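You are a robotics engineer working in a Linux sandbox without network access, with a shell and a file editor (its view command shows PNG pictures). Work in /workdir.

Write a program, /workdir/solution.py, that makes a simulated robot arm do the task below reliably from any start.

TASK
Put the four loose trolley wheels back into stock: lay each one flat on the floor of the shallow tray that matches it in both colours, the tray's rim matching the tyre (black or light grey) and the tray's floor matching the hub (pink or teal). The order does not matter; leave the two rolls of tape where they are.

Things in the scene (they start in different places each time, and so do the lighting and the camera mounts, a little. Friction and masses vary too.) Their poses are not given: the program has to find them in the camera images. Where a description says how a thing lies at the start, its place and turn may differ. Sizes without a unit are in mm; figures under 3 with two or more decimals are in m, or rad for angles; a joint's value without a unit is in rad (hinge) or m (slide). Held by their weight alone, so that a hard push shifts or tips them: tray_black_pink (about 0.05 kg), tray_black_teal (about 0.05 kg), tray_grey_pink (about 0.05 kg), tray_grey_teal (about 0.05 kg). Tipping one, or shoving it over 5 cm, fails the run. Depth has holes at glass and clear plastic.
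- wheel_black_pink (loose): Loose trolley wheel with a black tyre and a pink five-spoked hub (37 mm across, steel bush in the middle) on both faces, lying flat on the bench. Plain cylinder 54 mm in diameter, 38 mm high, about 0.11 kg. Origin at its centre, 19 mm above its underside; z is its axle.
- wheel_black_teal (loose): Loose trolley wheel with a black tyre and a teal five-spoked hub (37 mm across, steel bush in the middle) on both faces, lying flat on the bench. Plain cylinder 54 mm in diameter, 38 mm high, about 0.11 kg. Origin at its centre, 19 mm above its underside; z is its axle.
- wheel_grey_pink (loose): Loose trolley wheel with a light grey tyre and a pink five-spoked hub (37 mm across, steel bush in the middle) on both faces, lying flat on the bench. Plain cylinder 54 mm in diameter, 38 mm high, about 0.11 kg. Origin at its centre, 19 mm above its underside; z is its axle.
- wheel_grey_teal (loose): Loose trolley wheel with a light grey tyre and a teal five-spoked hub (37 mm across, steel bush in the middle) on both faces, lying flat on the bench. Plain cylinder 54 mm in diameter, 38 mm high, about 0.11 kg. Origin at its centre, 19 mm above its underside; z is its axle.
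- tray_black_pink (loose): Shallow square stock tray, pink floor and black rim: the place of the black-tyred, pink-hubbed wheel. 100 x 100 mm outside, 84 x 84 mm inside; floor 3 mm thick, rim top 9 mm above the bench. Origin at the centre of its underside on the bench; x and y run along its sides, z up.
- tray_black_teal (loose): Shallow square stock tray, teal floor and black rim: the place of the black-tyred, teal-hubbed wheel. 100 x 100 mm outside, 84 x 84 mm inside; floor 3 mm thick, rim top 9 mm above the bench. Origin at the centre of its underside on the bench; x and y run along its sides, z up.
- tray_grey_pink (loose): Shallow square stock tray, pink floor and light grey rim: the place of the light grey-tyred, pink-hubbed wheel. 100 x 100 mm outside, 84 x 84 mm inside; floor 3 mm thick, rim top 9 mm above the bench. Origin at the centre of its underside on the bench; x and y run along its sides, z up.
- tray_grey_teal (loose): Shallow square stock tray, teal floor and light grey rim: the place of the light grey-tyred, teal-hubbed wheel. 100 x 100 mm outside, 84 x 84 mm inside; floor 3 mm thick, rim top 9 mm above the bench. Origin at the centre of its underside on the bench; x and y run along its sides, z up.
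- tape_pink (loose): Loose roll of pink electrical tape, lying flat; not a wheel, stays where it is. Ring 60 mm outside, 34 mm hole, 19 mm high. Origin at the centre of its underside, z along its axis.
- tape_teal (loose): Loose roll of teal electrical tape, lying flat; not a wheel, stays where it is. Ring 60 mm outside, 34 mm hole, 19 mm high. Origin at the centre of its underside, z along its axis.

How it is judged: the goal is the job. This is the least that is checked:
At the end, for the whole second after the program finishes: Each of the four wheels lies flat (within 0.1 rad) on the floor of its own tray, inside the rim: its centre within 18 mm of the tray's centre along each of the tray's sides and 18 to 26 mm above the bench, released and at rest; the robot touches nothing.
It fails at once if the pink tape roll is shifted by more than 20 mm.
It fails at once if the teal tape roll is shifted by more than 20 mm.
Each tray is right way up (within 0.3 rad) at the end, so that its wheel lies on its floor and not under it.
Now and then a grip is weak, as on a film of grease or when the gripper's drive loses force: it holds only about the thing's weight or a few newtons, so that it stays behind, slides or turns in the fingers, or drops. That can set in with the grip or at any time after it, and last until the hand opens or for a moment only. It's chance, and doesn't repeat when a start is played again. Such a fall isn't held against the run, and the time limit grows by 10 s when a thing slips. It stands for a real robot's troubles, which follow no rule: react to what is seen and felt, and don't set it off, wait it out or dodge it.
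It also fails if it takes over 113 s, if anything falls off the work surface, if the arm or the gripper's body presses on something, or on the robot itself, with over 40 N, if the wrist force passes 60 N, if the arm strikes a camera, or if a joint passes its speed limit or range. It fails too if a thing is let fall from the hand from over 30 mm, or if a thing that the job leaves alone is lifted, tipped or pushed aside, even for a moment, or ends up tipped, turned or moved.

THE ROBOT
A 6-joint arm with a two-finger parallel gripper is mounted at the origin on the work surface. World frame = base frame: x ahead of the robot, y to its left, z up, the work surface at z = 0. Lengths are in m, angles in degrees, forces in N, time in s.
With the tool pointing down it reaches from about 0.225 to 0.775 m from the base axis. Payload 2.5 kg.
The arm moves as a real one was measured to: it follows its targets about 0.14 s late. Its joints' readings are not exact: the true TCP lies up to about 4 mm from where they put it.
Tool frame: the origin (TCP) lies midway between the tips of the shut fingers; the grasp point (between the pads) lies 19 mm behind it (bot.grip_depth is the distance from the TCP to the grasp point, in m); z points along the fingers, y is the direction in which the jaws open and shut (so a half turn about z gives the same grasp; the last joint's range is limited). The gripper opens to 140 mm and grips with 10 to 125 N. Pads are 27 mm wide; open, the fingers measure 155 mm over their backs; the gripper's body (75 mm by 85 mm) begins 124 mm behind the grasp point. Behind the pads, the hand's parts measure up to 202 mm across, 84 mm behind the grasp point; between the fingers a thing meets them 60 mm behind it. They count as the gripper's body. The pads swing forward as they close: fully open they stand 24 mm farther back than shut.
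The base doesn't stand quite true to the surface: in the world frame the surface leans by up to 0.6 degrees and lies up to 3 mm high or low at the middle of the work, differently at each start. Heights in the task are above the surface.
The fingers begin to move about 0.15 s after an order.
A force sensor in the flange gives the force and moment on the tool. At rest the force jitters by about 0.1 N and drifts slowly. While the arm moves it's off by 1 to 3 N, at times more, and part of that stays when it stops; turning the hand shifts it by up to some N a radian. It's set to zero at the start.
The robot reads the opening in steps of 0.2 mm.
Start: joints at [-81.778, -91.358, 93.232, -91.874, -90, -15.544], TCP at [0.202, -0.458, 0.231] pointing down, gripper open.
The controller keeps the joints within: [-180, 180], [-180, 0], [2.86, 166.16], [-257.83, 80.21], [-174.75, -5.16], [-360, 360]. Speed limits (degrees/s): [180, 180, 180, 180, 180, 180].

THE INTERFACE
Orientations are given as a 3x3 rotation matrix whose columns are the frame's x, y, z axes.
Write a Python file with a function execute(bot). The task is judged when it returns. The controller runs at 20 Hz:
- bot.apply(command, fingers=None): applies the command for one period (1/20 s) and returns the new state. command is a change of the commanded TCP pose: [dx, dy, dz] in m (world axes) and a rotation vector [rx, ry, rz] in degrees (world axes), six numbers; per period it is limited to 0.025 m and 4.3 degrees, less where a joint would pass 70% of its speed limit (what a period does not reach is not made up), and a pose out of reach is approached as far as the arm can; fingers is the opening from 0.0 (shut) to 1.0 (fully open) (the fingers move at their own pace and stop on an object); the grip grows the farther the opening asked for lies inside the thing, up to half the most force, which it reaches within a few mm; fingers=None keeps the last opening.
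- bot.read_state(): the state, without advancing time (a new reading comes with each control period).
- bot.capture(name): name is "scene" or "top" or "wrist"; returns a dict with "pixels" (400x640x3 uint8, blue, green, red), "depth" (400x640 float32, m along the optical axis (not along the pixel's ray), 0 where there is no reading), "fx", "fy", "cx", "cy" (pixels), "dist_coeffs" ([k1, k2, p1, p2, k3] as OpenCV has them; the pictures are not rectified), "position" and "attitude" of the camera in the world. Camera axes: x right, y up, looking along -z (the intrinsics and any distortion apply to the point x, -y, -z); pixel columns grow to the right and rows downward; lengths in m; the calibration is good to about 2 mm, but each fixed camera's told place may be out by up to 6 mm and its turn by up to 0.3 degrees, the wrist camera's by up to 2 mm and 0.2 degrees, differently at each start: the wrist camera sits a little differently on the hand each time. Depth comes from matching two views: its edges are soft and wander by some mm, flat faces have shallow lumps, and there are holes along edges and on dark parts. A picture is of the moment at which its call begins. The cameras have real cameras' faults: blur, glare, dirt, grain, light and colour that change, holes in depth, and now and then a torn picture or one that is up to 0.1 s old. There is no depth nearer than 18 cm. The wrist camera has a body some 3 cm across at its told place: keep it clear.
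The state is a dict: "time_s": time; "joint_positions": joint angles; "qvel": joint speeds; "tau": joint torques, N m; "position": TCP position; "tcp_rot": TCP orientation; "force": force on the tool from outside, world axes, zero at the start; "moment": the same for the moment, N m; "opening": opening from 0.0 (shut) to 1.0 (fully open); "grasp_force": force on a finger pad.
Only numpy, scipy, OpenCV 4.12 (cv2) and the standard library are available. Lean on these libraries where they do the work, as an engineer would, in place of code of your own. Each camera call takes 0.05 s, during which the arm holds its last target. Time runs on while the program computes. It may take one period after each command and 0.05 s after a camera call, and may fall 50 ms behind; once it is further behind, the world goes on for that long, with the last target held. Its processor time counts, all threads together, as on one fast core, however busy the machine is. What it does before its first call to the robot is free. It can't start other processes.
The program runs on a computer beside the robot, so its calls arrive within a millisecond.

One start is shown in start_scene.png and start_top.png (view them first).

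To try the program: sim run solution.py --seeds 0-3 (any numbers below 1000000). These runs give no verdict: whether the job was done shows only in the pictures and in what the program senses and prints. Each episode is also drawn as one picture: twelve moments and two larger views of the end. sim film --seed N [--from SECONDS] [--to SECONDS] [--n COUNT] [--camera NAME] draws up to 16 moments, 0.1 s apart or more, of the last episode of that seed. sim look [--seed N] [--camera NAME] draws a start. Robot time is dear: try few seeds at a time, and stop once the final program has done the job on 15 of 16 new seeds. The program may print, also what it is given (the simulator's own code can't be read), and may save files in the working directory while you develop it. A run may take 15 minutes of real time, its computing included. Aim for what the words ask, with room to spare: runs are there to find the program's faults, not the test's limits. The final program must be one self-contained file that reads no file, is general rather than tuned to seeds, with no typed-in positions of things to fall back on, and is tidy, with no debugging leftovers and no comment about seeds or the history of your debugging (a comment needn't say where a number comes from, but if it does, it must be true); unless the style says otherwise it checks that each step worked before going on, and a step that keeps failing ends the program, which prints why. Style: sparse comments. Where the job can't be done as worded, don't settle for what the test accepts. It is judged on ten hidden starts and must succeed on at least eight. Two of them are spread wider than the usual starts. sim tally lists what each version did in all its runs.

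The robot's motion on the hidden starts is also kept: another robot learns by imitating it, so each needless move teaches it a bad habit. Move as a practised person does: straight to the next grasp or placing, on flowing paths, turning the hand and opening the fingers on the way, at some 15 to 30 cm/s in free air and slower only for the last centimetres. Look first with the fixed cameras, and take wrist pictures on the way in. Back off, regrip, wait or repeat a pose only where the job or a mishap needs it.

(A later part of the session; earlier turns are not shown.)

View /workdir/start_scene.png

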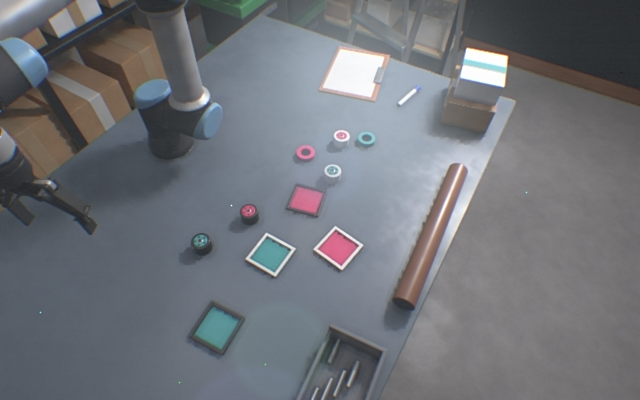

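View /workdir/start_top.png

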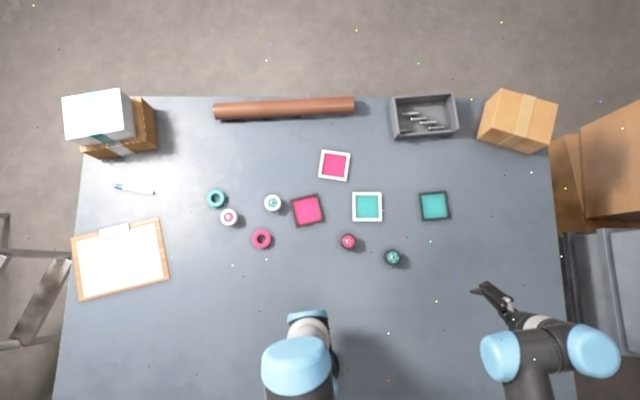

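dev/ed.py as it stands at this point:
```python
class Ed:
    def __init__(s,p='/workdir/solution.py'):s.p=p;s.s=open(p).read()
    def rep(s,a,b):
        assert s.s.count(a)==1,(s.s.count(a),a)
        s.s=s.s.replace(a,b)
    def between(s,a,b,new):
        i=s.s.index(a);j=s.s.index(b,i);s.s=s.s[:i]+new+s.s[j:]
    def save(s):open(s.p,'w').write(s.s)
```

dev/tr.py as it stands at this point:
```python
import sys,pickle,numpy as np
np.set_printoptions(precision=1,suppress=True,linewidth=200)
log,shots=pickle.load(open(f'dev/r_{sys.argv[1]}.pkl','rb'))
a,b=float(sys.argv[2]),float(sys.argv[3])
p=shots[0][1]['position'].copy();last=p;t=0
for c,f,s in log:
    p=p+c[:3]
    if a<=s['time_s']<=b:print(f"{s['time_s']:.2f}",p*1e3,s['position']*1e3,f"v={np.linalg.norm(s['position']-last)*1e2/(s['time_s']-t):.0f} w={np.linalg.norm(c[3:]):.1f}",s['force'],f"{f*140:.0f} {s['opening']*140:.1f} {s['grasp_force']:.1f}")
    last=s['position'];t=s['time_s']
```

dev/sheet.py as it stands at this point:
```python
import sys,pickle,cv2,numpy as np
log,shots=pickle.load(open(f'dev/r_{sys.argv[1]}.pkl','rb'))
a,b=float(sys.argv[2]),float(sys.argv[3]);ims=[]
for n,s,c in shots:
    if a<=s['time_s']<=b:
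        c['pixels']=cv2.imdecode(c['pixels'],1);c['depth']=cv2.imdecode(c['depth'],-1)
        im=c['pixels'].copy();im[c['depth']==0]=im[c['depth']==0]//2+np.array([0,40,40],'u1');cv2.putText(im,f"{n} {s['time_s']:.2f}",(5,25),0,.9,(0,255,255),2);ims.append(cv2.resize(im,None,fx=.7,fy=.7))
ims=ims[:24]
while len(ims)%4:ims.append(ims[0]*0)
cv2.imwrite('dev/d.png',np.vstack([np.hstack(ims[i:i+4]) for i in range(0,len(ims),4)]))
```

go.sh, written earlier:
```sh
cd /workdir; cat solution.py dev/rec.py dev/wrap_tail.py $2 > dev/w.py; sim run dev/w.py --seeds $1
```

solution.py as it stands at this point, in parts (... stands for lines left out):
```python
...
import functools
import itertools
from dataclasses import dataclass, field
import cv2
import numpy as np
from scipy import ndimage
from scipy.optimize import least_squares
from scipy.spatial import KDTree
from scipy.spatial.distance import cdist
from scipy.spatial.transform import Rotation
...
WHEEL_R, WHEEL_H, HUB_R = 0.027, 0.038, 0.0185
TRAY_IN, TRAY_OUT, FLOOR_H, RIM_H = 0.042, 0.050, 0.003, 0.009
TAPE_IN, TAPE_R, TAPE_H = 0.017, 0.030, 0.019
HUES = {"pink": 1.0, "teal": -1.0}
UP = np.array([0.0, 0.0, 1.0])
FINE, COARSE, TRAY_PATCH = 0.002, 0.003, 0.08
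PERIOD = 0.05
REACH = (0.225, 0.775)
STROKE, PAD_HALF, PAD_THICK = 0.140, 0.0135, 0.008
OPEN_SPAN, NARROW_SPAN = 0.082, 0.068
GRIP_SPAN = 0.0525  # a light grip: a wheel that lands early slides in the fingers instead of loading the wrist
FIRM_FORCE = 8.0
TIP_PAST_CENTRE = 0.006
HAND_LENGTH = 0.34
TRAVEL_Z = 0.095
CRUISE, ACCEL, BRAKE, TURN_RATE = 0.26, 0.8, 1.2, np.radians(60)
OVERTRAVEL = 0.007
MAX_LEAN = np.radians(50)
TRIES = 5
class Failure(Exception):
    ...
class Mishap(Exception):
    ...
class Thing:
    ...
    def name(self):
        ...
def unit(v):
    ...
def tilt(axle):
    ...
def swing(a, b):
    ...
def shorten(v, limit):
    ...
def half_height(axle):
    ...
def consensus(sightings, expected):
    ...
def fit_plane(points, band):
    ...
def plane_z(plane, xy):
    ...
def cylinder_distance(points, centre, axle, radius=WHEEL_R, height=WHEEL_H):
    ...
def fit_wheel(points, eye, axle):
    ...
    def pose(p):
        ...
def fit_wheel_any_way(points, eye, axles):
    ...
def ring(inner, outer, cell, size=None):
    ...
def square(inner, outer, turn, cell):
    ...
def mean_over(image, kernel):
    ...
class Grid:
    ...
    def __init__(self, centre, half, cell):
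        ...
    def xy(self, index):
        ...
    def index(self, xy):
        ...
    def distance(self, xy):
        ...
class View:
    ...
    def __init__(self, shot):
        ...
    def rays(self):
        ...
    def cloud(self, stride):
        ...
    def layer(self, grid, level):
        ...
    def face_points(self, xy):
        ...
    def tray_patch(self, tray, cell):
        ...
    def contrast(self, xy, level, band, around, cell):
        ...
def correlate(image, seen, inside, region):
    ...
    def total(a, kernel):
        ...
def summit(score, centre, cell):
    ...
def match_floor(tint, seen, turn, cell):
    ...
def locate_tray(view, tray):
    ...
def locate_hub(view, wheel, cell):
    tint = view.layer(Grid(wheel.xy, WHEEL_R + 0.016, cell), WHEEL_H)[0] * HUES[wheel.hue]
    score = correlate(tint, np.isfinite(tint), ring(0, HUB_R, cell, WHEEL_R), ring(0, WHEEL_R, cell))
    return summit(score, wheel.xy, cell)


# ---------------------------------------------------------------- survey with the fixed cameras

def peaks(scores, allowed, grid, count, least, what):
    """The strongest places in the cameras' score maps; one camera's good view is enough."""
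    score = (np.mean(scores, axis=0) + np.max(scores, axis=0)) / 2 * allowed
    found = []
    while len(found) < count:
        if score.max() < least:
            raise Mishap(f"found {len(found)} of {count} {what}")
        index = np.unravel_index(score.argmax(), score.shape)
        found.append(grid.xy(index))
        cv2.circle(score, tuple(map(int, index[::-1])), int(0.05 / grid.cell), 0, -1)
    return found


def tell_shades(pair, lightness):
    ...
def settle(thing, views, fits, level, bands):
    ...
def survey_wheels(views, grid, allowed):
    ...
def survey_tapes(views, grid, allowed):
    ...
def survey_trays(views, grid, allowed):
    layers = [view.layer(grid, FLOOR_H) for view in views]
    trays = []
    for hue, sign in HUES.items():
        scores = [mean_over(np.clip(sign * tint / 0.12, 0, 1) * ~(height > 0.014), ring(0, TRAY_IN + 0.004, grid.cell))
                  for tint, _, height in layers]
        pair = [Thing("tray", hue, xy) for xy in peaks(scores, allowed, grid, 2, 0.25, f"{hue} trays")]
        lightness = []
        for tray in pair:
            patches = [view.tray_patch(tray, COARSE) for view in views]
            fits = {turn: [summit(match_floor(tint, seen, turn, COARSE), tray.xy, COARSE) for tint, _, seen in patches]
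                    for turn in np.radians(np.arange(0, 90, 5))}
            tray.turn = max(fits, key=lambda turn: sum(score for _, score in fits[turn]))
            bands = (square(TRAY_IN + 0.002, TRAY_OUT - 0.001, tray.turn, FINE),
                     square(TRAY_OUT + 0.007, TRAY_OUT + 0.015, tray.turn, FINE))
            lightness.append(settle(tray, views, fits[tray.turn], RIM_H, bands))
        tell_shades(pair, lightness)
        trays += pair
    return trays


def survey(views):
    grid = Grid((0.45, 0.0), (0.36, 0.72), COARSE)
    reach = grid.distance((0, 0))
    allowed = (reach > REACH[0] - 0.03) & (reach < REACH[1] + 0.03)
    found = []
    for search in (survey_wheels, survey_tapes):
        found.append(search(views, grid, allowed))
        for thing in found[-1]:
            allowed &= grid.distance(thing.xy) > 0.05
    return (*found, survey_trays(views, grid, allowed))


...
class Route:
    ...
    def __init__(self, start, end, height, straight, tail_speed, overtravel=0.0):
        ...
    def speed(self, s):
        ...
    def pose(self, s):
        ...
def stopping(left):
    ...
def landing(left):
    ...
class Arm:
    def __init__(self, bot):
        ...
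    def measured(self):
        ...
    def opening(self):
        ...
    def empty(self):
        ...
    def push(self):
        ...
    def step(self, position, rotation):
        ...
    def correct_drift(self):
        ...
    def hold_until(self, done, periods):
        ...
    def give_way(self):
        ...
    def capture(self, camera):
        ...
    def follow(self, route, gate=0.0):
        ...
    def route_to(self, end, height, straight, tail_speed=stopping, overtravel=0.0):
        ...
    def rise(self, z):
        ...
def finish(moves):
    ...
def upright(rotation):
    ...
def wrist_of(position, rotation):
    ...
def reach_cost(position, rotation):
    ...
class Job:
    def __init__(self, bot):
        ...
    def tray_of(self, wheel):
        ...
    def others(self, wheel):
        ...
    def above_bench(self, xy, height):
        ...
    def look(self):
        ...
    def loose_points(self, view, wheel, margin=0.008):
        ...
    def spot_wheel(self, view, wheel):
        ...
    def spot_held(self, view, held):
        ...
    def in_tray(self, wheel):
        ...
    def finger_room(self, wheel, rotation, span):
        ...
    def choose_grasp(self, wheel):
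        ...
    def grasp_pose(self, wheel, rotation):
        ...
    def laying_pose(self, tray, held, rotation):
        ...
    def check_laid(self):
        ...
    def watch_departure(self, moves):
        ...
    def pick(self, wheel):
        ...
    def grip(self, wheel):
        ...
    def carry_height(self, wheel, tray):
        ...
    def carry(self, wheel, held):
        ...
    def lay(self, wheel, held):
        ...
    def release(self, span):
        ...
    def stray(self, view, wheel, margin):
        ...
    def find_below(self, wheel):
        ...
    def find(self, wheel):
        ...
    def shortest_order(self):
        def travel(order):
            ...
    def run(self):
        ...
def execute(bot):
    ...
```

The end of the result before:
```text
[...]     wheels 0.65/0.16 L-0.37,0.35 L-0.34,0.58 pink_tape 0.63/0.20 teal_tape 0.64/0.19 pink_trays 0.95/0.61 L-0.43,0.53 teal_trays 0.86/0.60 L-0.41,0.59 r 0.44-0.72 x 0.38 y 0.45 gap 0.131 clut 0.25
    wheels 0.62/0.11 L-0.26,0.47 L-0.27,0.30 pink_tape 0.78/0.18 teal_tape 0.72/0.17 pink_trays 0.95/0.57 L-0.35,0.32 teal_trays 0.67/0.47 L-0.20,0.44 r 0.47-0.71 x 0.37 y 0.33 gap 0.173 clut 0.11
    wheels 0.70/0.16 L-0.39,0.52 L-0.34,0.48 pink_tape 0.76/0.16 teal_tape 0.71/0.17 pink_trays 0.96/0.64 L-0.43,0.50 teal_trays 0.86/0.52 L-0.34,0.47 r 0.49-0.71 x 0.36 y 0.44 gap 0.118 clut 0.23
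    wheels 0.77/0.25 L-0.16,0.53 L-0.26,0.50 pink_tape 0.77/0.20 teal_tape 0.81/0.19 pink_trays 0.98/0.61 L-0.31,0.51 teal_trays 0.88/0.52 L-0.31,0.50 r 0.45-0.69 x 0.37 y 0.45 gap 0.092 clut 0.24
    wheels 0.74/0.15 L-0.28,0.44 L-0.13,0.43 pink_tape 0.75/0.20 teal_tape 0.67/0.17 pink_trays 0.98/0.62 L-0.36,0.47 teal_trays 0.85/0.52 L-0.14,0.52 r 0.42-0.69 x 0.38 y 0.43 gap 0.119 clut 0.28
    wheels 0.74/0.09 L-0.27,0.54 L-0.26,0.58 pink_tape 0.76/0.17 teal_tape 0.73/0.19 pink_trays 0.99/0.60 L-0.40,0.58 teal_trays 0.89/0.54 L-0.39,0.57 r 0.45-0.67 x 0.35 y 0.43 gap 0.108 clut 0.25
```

```bash
cd /workdir; python3 - <<'E'
import sys;sys.path.insert(0,'dev')
from ed import Ed
e=Ed()
e.rep("def peaks(scores, allowed, grid, count, least, what):","def peaks(scores, allowed, grid, count, least, what, spacing=0.05):")
e.rep("int(0.05 / grid.cell), 0, -1)","int(spacing / grid.cell), 0, -1)")
e.rep('''2, 0.25, f"{hue} trays")''','''2, 0.25, f"{hue} trays", 0.09)''')
e.rep("allowed &= grid.distance(thing.xy) > 0.05","allowed &= grid.distance(thing.xy) > 0.055")
e.save()
E
cat > dev/t5.py <<'E'
import sys,pickle,glob;sys.path.insert(0,'.')
import solution as S
from solution import *
pk=S.peaks;R={}
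def peaks(scores,allowed,grid,count,least,what,*a):
    f=pk(scores,allowed,grid,count+1,-1,what,*a);sc=(np.mean(scores,0)+np.max(scores,0))/2*allowed
    R.setdefault(what,[]).append((sc[grid.index(f[-2])],sc[grid.index(f[-1])]));return pk(scores,allowed,grid,count,least,what,*a)
S.peaks=peaks
def dec(c):return {**c,'pixels':cv2.imdecode(c['pixels'],1),'depth':cv2.imdecode(c['depth'],-1).astype('f4')/4000}
bad=0
for f in sorted(glob.glob('dev/looks/*')):
    sh=pickle.load(open(f,'rb'))[1];V=[View(dec(s[2])) for s in sh[:2]]
    a=sum(survey(V),[])
    R0={k:list(v) for k,v in R.items()}
    for i in (0,1):
        try:
            b={t.name:t.xy for t in sum(survey([V[i]]),[])};err=max(np.linalg.norm(t.xy-b[t.name]) for t in a)
            if err>.018:print(f,'cam',i,'alone differs',round(err,3))
        except Mishap as m:print(f,'cam',i,m)
    R.clear();R.update(R0)
for k,v in R.items():v=np.array(v);print(k,v[:,0].min().round(2),v[:,1].max().round(2))
E
OMP_NUM_THREADS=1 python3 dev/t5.py; bash dev/go.sh 15-17 dev/e3.py; grep -E "find_below|drift" dev/l_*
```

```text
dev/looks/r_41621.pkl cam 1 found 1 of 2 teal trays
dev/looks/r_6017.pkl cam 1 alone differs 0.639
dev/looks/r_72232.pkl cam 1 cannot tell the black teal wheel from the grey one
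dev/looks/r_74667.pkl cam 0 alone differs 0.021
dev/looks/r_78417.pkl cam 0 alone differs 0.018
dev/looks/r_84043.pkl cam 0 found 1 of 2 teal trays
dev/looks/r_90883.pkl cam 0 found 0 of 1 teal tape
wheels 0.54 0.29
pink tape 0.52 0.23
teal tape 0.42 0.25
pink trays 0.83 0.7
teal trays 0.66 0.34
seed 15: ran (42.18 s, 0.68 s of it while the program computed)
  peaks (forces smoothed over 0.04 s; joint_speed as a share of its limit): {'wrist_N': 48.47, 'joint_speed': 0.54}
  printed:
    8.9 s: staged: on tyre
    20.0 s: staged: on rim
    28.2 s: the black teal wheel is not seen flat in its tray
    35.2 s: the black pink wheel slipped out of the fingers
    final [('black pink wheel', '[1.9, 0.6]', '22.2 0.1'), ('grey pink wheel', '[2.0, 0.9]', '22.2 0.2'), ('grey teal wheel', '[2.5, 1.2]', '22.3 0.1'), ('black teal wheel', '[2.5, 0.7]', '22.2 0.3')]
    All four wheels were seen lying in their trays.
    saved 28639
seed 16: ran (36.4 s, 0.6 s of it while the program computed)
  peaks (forces smoothed over 0.04 s; joint_speed as a share of its limit): {'wrist_N': 26.91, 'joint_speed': 0.65}
  printed:
    8.7 s: staged: on tyre
    20.4 s: staged: on rim
    final [('black pink wheel', '[1.4, 1.3]', '22.3 0.1'), ('grey pink wheel', '[0.9, 1.3]', '22.4 0.4'), ('grey teal wheel', '[3.9, 5.2]', '22.4 0.5'), ('black teal wheel', '[1.3, 1.5]', '22.5 0.5')]
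    All four wheels were seen lying in their trays.
    saved 65994
seed 17: ran (40.41 s, 0.61 s of it while the program computed)
  peaks (forces smoothed over 0.04 s; joint_speed as a share of its limit): {'wrist_N': 13.19, 'joint_speed': 0.42}
  printed:
    9.1 s: staged: on tyre
    19.3 s: staged: on rim
    26.1 s: the black teal wheel slipped out of the fingers
    32.5 s: the grey pink wheel slipped out of the fingers
    final [('black pink wheel', '[-0.2, -0.3]', '22.3 0.7'), ('grey pink wheel', '[-0.1, -0.1]', '22.1 0.6'), ('grey teal wheel', '[0.3, 0.8]', '22.2 0.2'), ('black teal wheel', '[0.2, -0.0]', '22.2 0.4')]
    All four wheels were seen lying in their trays.
    saved 90937
seed 15 drawn, picture: /workdir/pics/film_58_15.png
seed 16 drawn, picture: /workdir/pics/film_58_16.png
seed 17 drawn, picture: /workdir/pics/film_58_17.png
3 run
dev/l_28639.txt:9.63 find_below 71ms True [427.2, -213.3] h 26.3 tilt 89.3
dev/l_28639.txt:20.78 find_below 34ms True [468.3, 435.9] h 26.0 tilt 9.3
dev/l_28639.txt:27.48 drift [2.1, 0.0, 0.0] 0.0
dev/l_28639.txt:27.78 drift [-2.1, 0.0, 0.0] 0.0
dev/l_28639.txt:28.78 find_below 37ms True [596.8, -32.6] h 22.3 tilt 0.5
dev/l_28639.txt:35.78 find_below 13ms False [401.2, -158.7] h 19.2 tilt 0.0
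dev/l_28639.txt:36.63 find_below 33ms True [410.6, -151.8] h 19.2 tilt 0.6
dev/l_65994.txt:5.56 drift [0.0, 0.0, 0.0] 1.8
dev/l_65994.txt:9.41 find_below 76ms True [462.7, -425.0] h 26.3 tilt 88.7
dev/l_65994.txt:10.86 drift [0.0, -2.0, 0.0] 0.0
dev/l_65994.txt:21.01 find_below 14ms False [397.0, 492.8] h 19.5 tilt 0.0
dev/l_65994.txt:21.76 find_below 12ms None [397.0, 492.8] h 19.5 tilt 0.0
dev/l_65994.txt:23.36 find_below 51ms True [482.0, 304.1] h 19.3 tilt 0.8
dev/l_90937.txt:9.82 find_below 66ms True [516.5, -226.7] h 26.3 tilt 87.8
dev/l_90937.txt:20.02 find_below 36ms True [545.1, -51.5] h 24.4 tilt 12.4
dev/l_90937.txt:26.67 find_below 38ms True [632.3, 189.1] h 19.3 tilt 0.1
dev/l_90937.txt:33.02 find_below 19ms False [566.4, 145.1] h 19.3 tilt 0.0
dev/l_90937.txt:33.77 find_below 12ms None [566.4, 145.1] h 19.3 tilt 0.0
dev/l_90937.txt:34.87 find_below 39ms True [597.8, 249.6] h 19.2 tilt 0.6
```

```bash
cd /workdir; python3 dev/tr.py 28639 26.2 28.5; awk '$1>25&&$1<29' dev/l_28639.txt; python3 dev/sheet.py 90937 32.5 35; cp dev/d.png dev/d1.png;  python3 dev/sheet.py 65994 20.5 23.5; python3 -c "
import cv2,numpy as np
cv2.imwrite('dev/d.png',np.vstack([cv2.imread('dev/d1.png'),cv2.imread('dev/d.png')]))"
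sed -i 's/^    R.setdefault(what/    if what=="pink trays" and sc[grid.index(f[-1])]>.4:print(f[-1],[round(float(s[grid.index(f[-1])]),2) for s in scores])\n&/; s/for i in (0,1)/for i in ()/' dev/t5.py; python3 dev/t5.py
```

View /workdir/dev/d.png

```text
26.23 [471.5 158.2  54.1] [468.  164.2  32.2] v=14 w=0.0 [-1.2  0.7 -2.4] 52 53.1 15.1
26.28 [475.2 151.1  62. ] [469.1 162.5  40.3] v=17 w=0.0 [-0.6  0.5 -1.9] 52 53.1 15.1
26.33 [480.4 141.2  68.6] [471.2 158.9  48.6] v=19 w=0.0 [-1.2  1.4 -0.9] 52 53.1 15.1
26.38 [486.  130.4  73.3] [474.5 153.   56.5] v=21 w=0.0 [-1.1  1.  -1.2] 52 53.1 15.1
26.43 [491.8 119.3  76.5] [478.8 145.1  63.4] v=23 w=0.0 [-0.2  0.4  0.1] 52 53.1 15.1
26.48 [497.7 107.9  78.7] [483.8 135.7  69. ] v=24 w=0.0 [-0.7  0.8 -0.6] 52 53.1 15.1
26.53 [503.7  96.5  80.2] [489.2 125.4  73.2] v=25 w=0.0 [-1.1  0.2  0.7] 52 53.1 15.1
26.58 [509.7  85.   81. ] [494.9 114.5  76.2] v=25 w=0.0 [-1.   0.6 -0.7] 52 53.1 15.1
26.63 [515.7  73.4  81.4] [500.7 103.3  78.3] v=26 w=0.0 [-0.3  0.2 -0.7] 52 53.1 15.1
26.73 [529.3  53.7  81.7] [511.1  83.   80.5] v=23 w=0.0 [-2.1  0.9 -2.2] 52 53.1 15.1
26.78 [538.5  38.7  81.1] [516.8  73.6  81. ] v=22 w=0.0 [-1.8  2.7 -0.4] 52 53.1 15.1
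26.83 [545.   27.2  79.9] [524.9  61.2  81.3] v=30 w=0.0 [ 0.7  0.8 -1.5] 52 53.1 15.1
26.88 [551.3  15.8  77.9] [533.1  48.1  81. ] v=31 w=0.0 [1.6 0.2 0.4] 52 53.1 15.1
26.93 [557.3   4.6  75. ] [540.5  35.5  80.1] v=29 w=0.0 [ 0.   0.4 -0.5] 52 53.1 15.1
27.03 [567.7 -15.   65.7] [552.1  14.3  76.6] v=24 w=0.0 [-1.1  1.3 -0.9] 52 53.1 15.1
27.08 [571.8 -22.8  59. ] [557.6   4.9  73.7] v=23 w=0.0 [-1.   1.4  1.3] 58 53.1 15.1
27.13 [574.2 -27.3  52.8] [563.5  -5.9  68.7] v=27 w=0.0 [ 0.2 -0.8  0.5] 58 53.1 15.1
27.18 [575.6 -29.8  47.1] [568.1 -15.   62.6] v=24 w=0.0 [ 0.2 -1.   0.7] 58 53.1 15.1
27.28 [576.6 -31.8  38.2] [573.3 -25.7  51.8] v=16 w=0.0 [ 0.  -0.6  1. ] 58 58.0 0.0
27.33 [576.7 -32.   34.8] [574.8 -28.4  47.3] v=11 w=0.0 [-0.4 -0.4  1.3] 52 58.0 0.0
27.38 [576.7 -32.1  31.9] [575.7 -30.1  42.3] v=11 w=0.0 [ 0.5 -0.4  0.8] 52 58.0 0.0
27.43 [576.7 -32.1  29.4] [576.1 -31.1  37.9] v=9 w=0.0 [-3.7  2.4  8.1] 52 58.0 5.1
27.48 [576.1 -31.1  37.9] [578.8 -31.6  37.2] v=6 w=0.0 [-7.4  3.7 56.8] 52 52.9 28.1
27.53 [576.1 -31.1  37.9] [579.  -31.6  37.6] v=1 w=0.0 [-5.8  3.2 34.4] 82 52.5 16.7
27.58 [576.1 -31.1  37.9] [578.2 -31.6  38.1] v=2 w=0.0 [ 2.1  0.5 11.8] 82 52.5 5.5
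27.63 [576.1 -31.1  37.9] [577.5 -31.5  38.3] v=2 w=0.0 [0.8 0.3 8. ] 82 52.5 3.7
27.68 [576.1 -31.1  37.9] [576.6 -31.3  38. ] v=2 w=0.0 [-0.   0.1  0.4] 82 62.5 0.0
27.73 [576.1 -31.1  39.9] [576.2 -31.1  37.9] v=1 w=0.0 [-0.3  0.3  0.3] 82 75.0 0.0
27.78 [576.1 -31.1  43.9] [576.1 -31.1  38.4] v=1 w=0.0 [-0.6  0.3  0.2] 82 81.7 0.0
27.83 [578.3 -31.1  49.9] [576.  -31.1  40. ] v=3 w=0.0 [-0.6 -0.2 -0.4] 82 81.9 0.0
27.88 [578.3 -31.1  57.9] [576.4 -31.   43.1] v=6 w=0.0 [-0.2 -0.5 -0.6] 82 81.9 0.0
27.93 [578.2 -31.1  67.9] [577.1 -31.   48.1] v=10 w=0.0 [ 0.2  0.3 -1.3] 82 81.9 0.0
27.98 [578.  -29.2  75.4] [577.6 -31.   54.9] v=14 w=0.0 [-1.2  0.3 -0.1] 82 81.9 0.0
28.08 [576.4 -15.6  86.3] [578.4 -30.   69. ] v=14 w=0.0 [-0.1 -1.6 -0.1] 82 81.9 0.0
28.18 [573.6   7.5  92.2] [577.3 -21.5  80.1] v=14 w=0.0 [-0.7 -2.3  1.1] 82 81.9 0.0
28.23 [571.9  21.2  93.8] [576.4 -13.1  84.6] v=19 w=0.0 [-0.7 -1.8 -0.4] 82 81.9 0.0
28.33 [570.8  30.4  96.8] [573.8   9.7  91.3] v=24 w=0.0 [0.9 0.7 1.3] 82 81.9 0.0
28.38 [570.4  34.   99.7] [572.6  17.7  93.3] v=17 w=0.0 [0.2 0.2 0.2] 82 81.9 0.0
28.43 [570.6  32.1 101.1] [571.6  24.6  95.6] v=15 w=0.0 [-0.2  1.  -0.2] 82 81.9 0.0
28.48 [571.2  27.  101.3] [571.1  28.7  97.9] v=9 w=0.0 [0.4 0.7 0.2] 82 81.9 0.0
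25.03 spot_wheel 8ms black teal wheel [468.0, 164.6, 19.2] d=[-1.8, -0.3] tilt 0.1
25.18 spot_wheel 8ms black teal wheel [467.2, 165.0, 19.2] d=[-0.8, 0.1] tilt 0.3
25.93 pick 136ms black teal wheel open 53.1 F 13 err [0.1, 0.0, 0.4] room 24
26.63 spot_held 4ms [-0.3, -0.0, -5.9] tilt 0.7
26.93 spot_held 4ms [-0.3, -0.0, -5.8] tilt 0.4
27.18 spot_held 4ms [-0.3, -0.0, -5.8] tilt 0.1
27.43 carry 107ms True gap [-0.6, 1.0, 20.1] push [-3.8  2.1  7.5]
27.48 drift [2.1, 0.0, 0.0] 0.0
27.78 drift [-2.1, 0.0, 0.0] 0.0
27.98 spot_wheel 8ms black teal wheel [595.0, -32.5, 22.2] d=[19.0, -1.7] tilt 0.2
27.98 check_laid 16ms False
28.08 spot_wheel 8ms black teal wheel [594.7, -32.1, 22.2] d=[-0.3, 0.4] tilt 0.0
28.08 check_laid 14ms False
28.23 spot_wheel 7ms black teal wheel [594.9, -32.3, 22.2] d=[0.2, -0.2] tilt 0.2
28.23 check_laid 17ms False
28.78 find_below 37ms True [596.8, -32.6] h 22.3 tilt 0.5
[0.45  0.576] [0.6, 0.54]
[0.447 0.588] [0.73, 0.59]
[0.447 0.576] [0.69, 0.54]
[0.45  0.585] [0.63, 0.65]
[0.456 0.585] [0.63, 0.57]
[0.45  0.582] [0.52, 0.6]
[0.453 0.579] [0.48, 0.54]
[0.447 0.579] [0.35, 0.52]
[0.447 0.582] [0.39, 0.53]
[0.447 0.582] [0.56, 0.51]
[0.45  0.576] [0.62, 0.63]
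[0.45  0.588] [0.7, 0.52]
[0.45  0.576] [0.57, 0.48]
[0.453 0.576] [0.57, 0.39]
[0.453 0.585] [0.63, 0.56]
[0.453 0.579] [0.63, 0.51]
[0.45  0.585] [0.51, 0.56]
[0.465 0.585] [0.65, 0.51]
[0.453 0.573] [0.64, 0.55]
[0.456 0.582] [0.59, 0.53]
[0.444 0.582] [0.6, 0.38]
[0.315 0.534] [0.34, 0.57]
[0.45  0.576] [0.58, 0.6]
[0.453 0.588] [0.63, 0.45]
[0.45  0.582] [0.56, 0.57]
[0.453 0.588] [0.62, 0.42]
[0.447 0.585] [0.72, 0.42]
[0.45  0.582] [0.48, 0.55]
[0.456 0.591] [0.69, 0.52]
[0.453 0.585] [0.65, 0.58]
[0.447 0.588] [0.44, 0.39]
[0.453 0.576] [0.67, 0.58]
wheels 0.54 0.29
pink tape 0.52 0.23
teal tape 0.42 0.25
pink trays 0.83 0.7
teal trays 0.66 0.34
```

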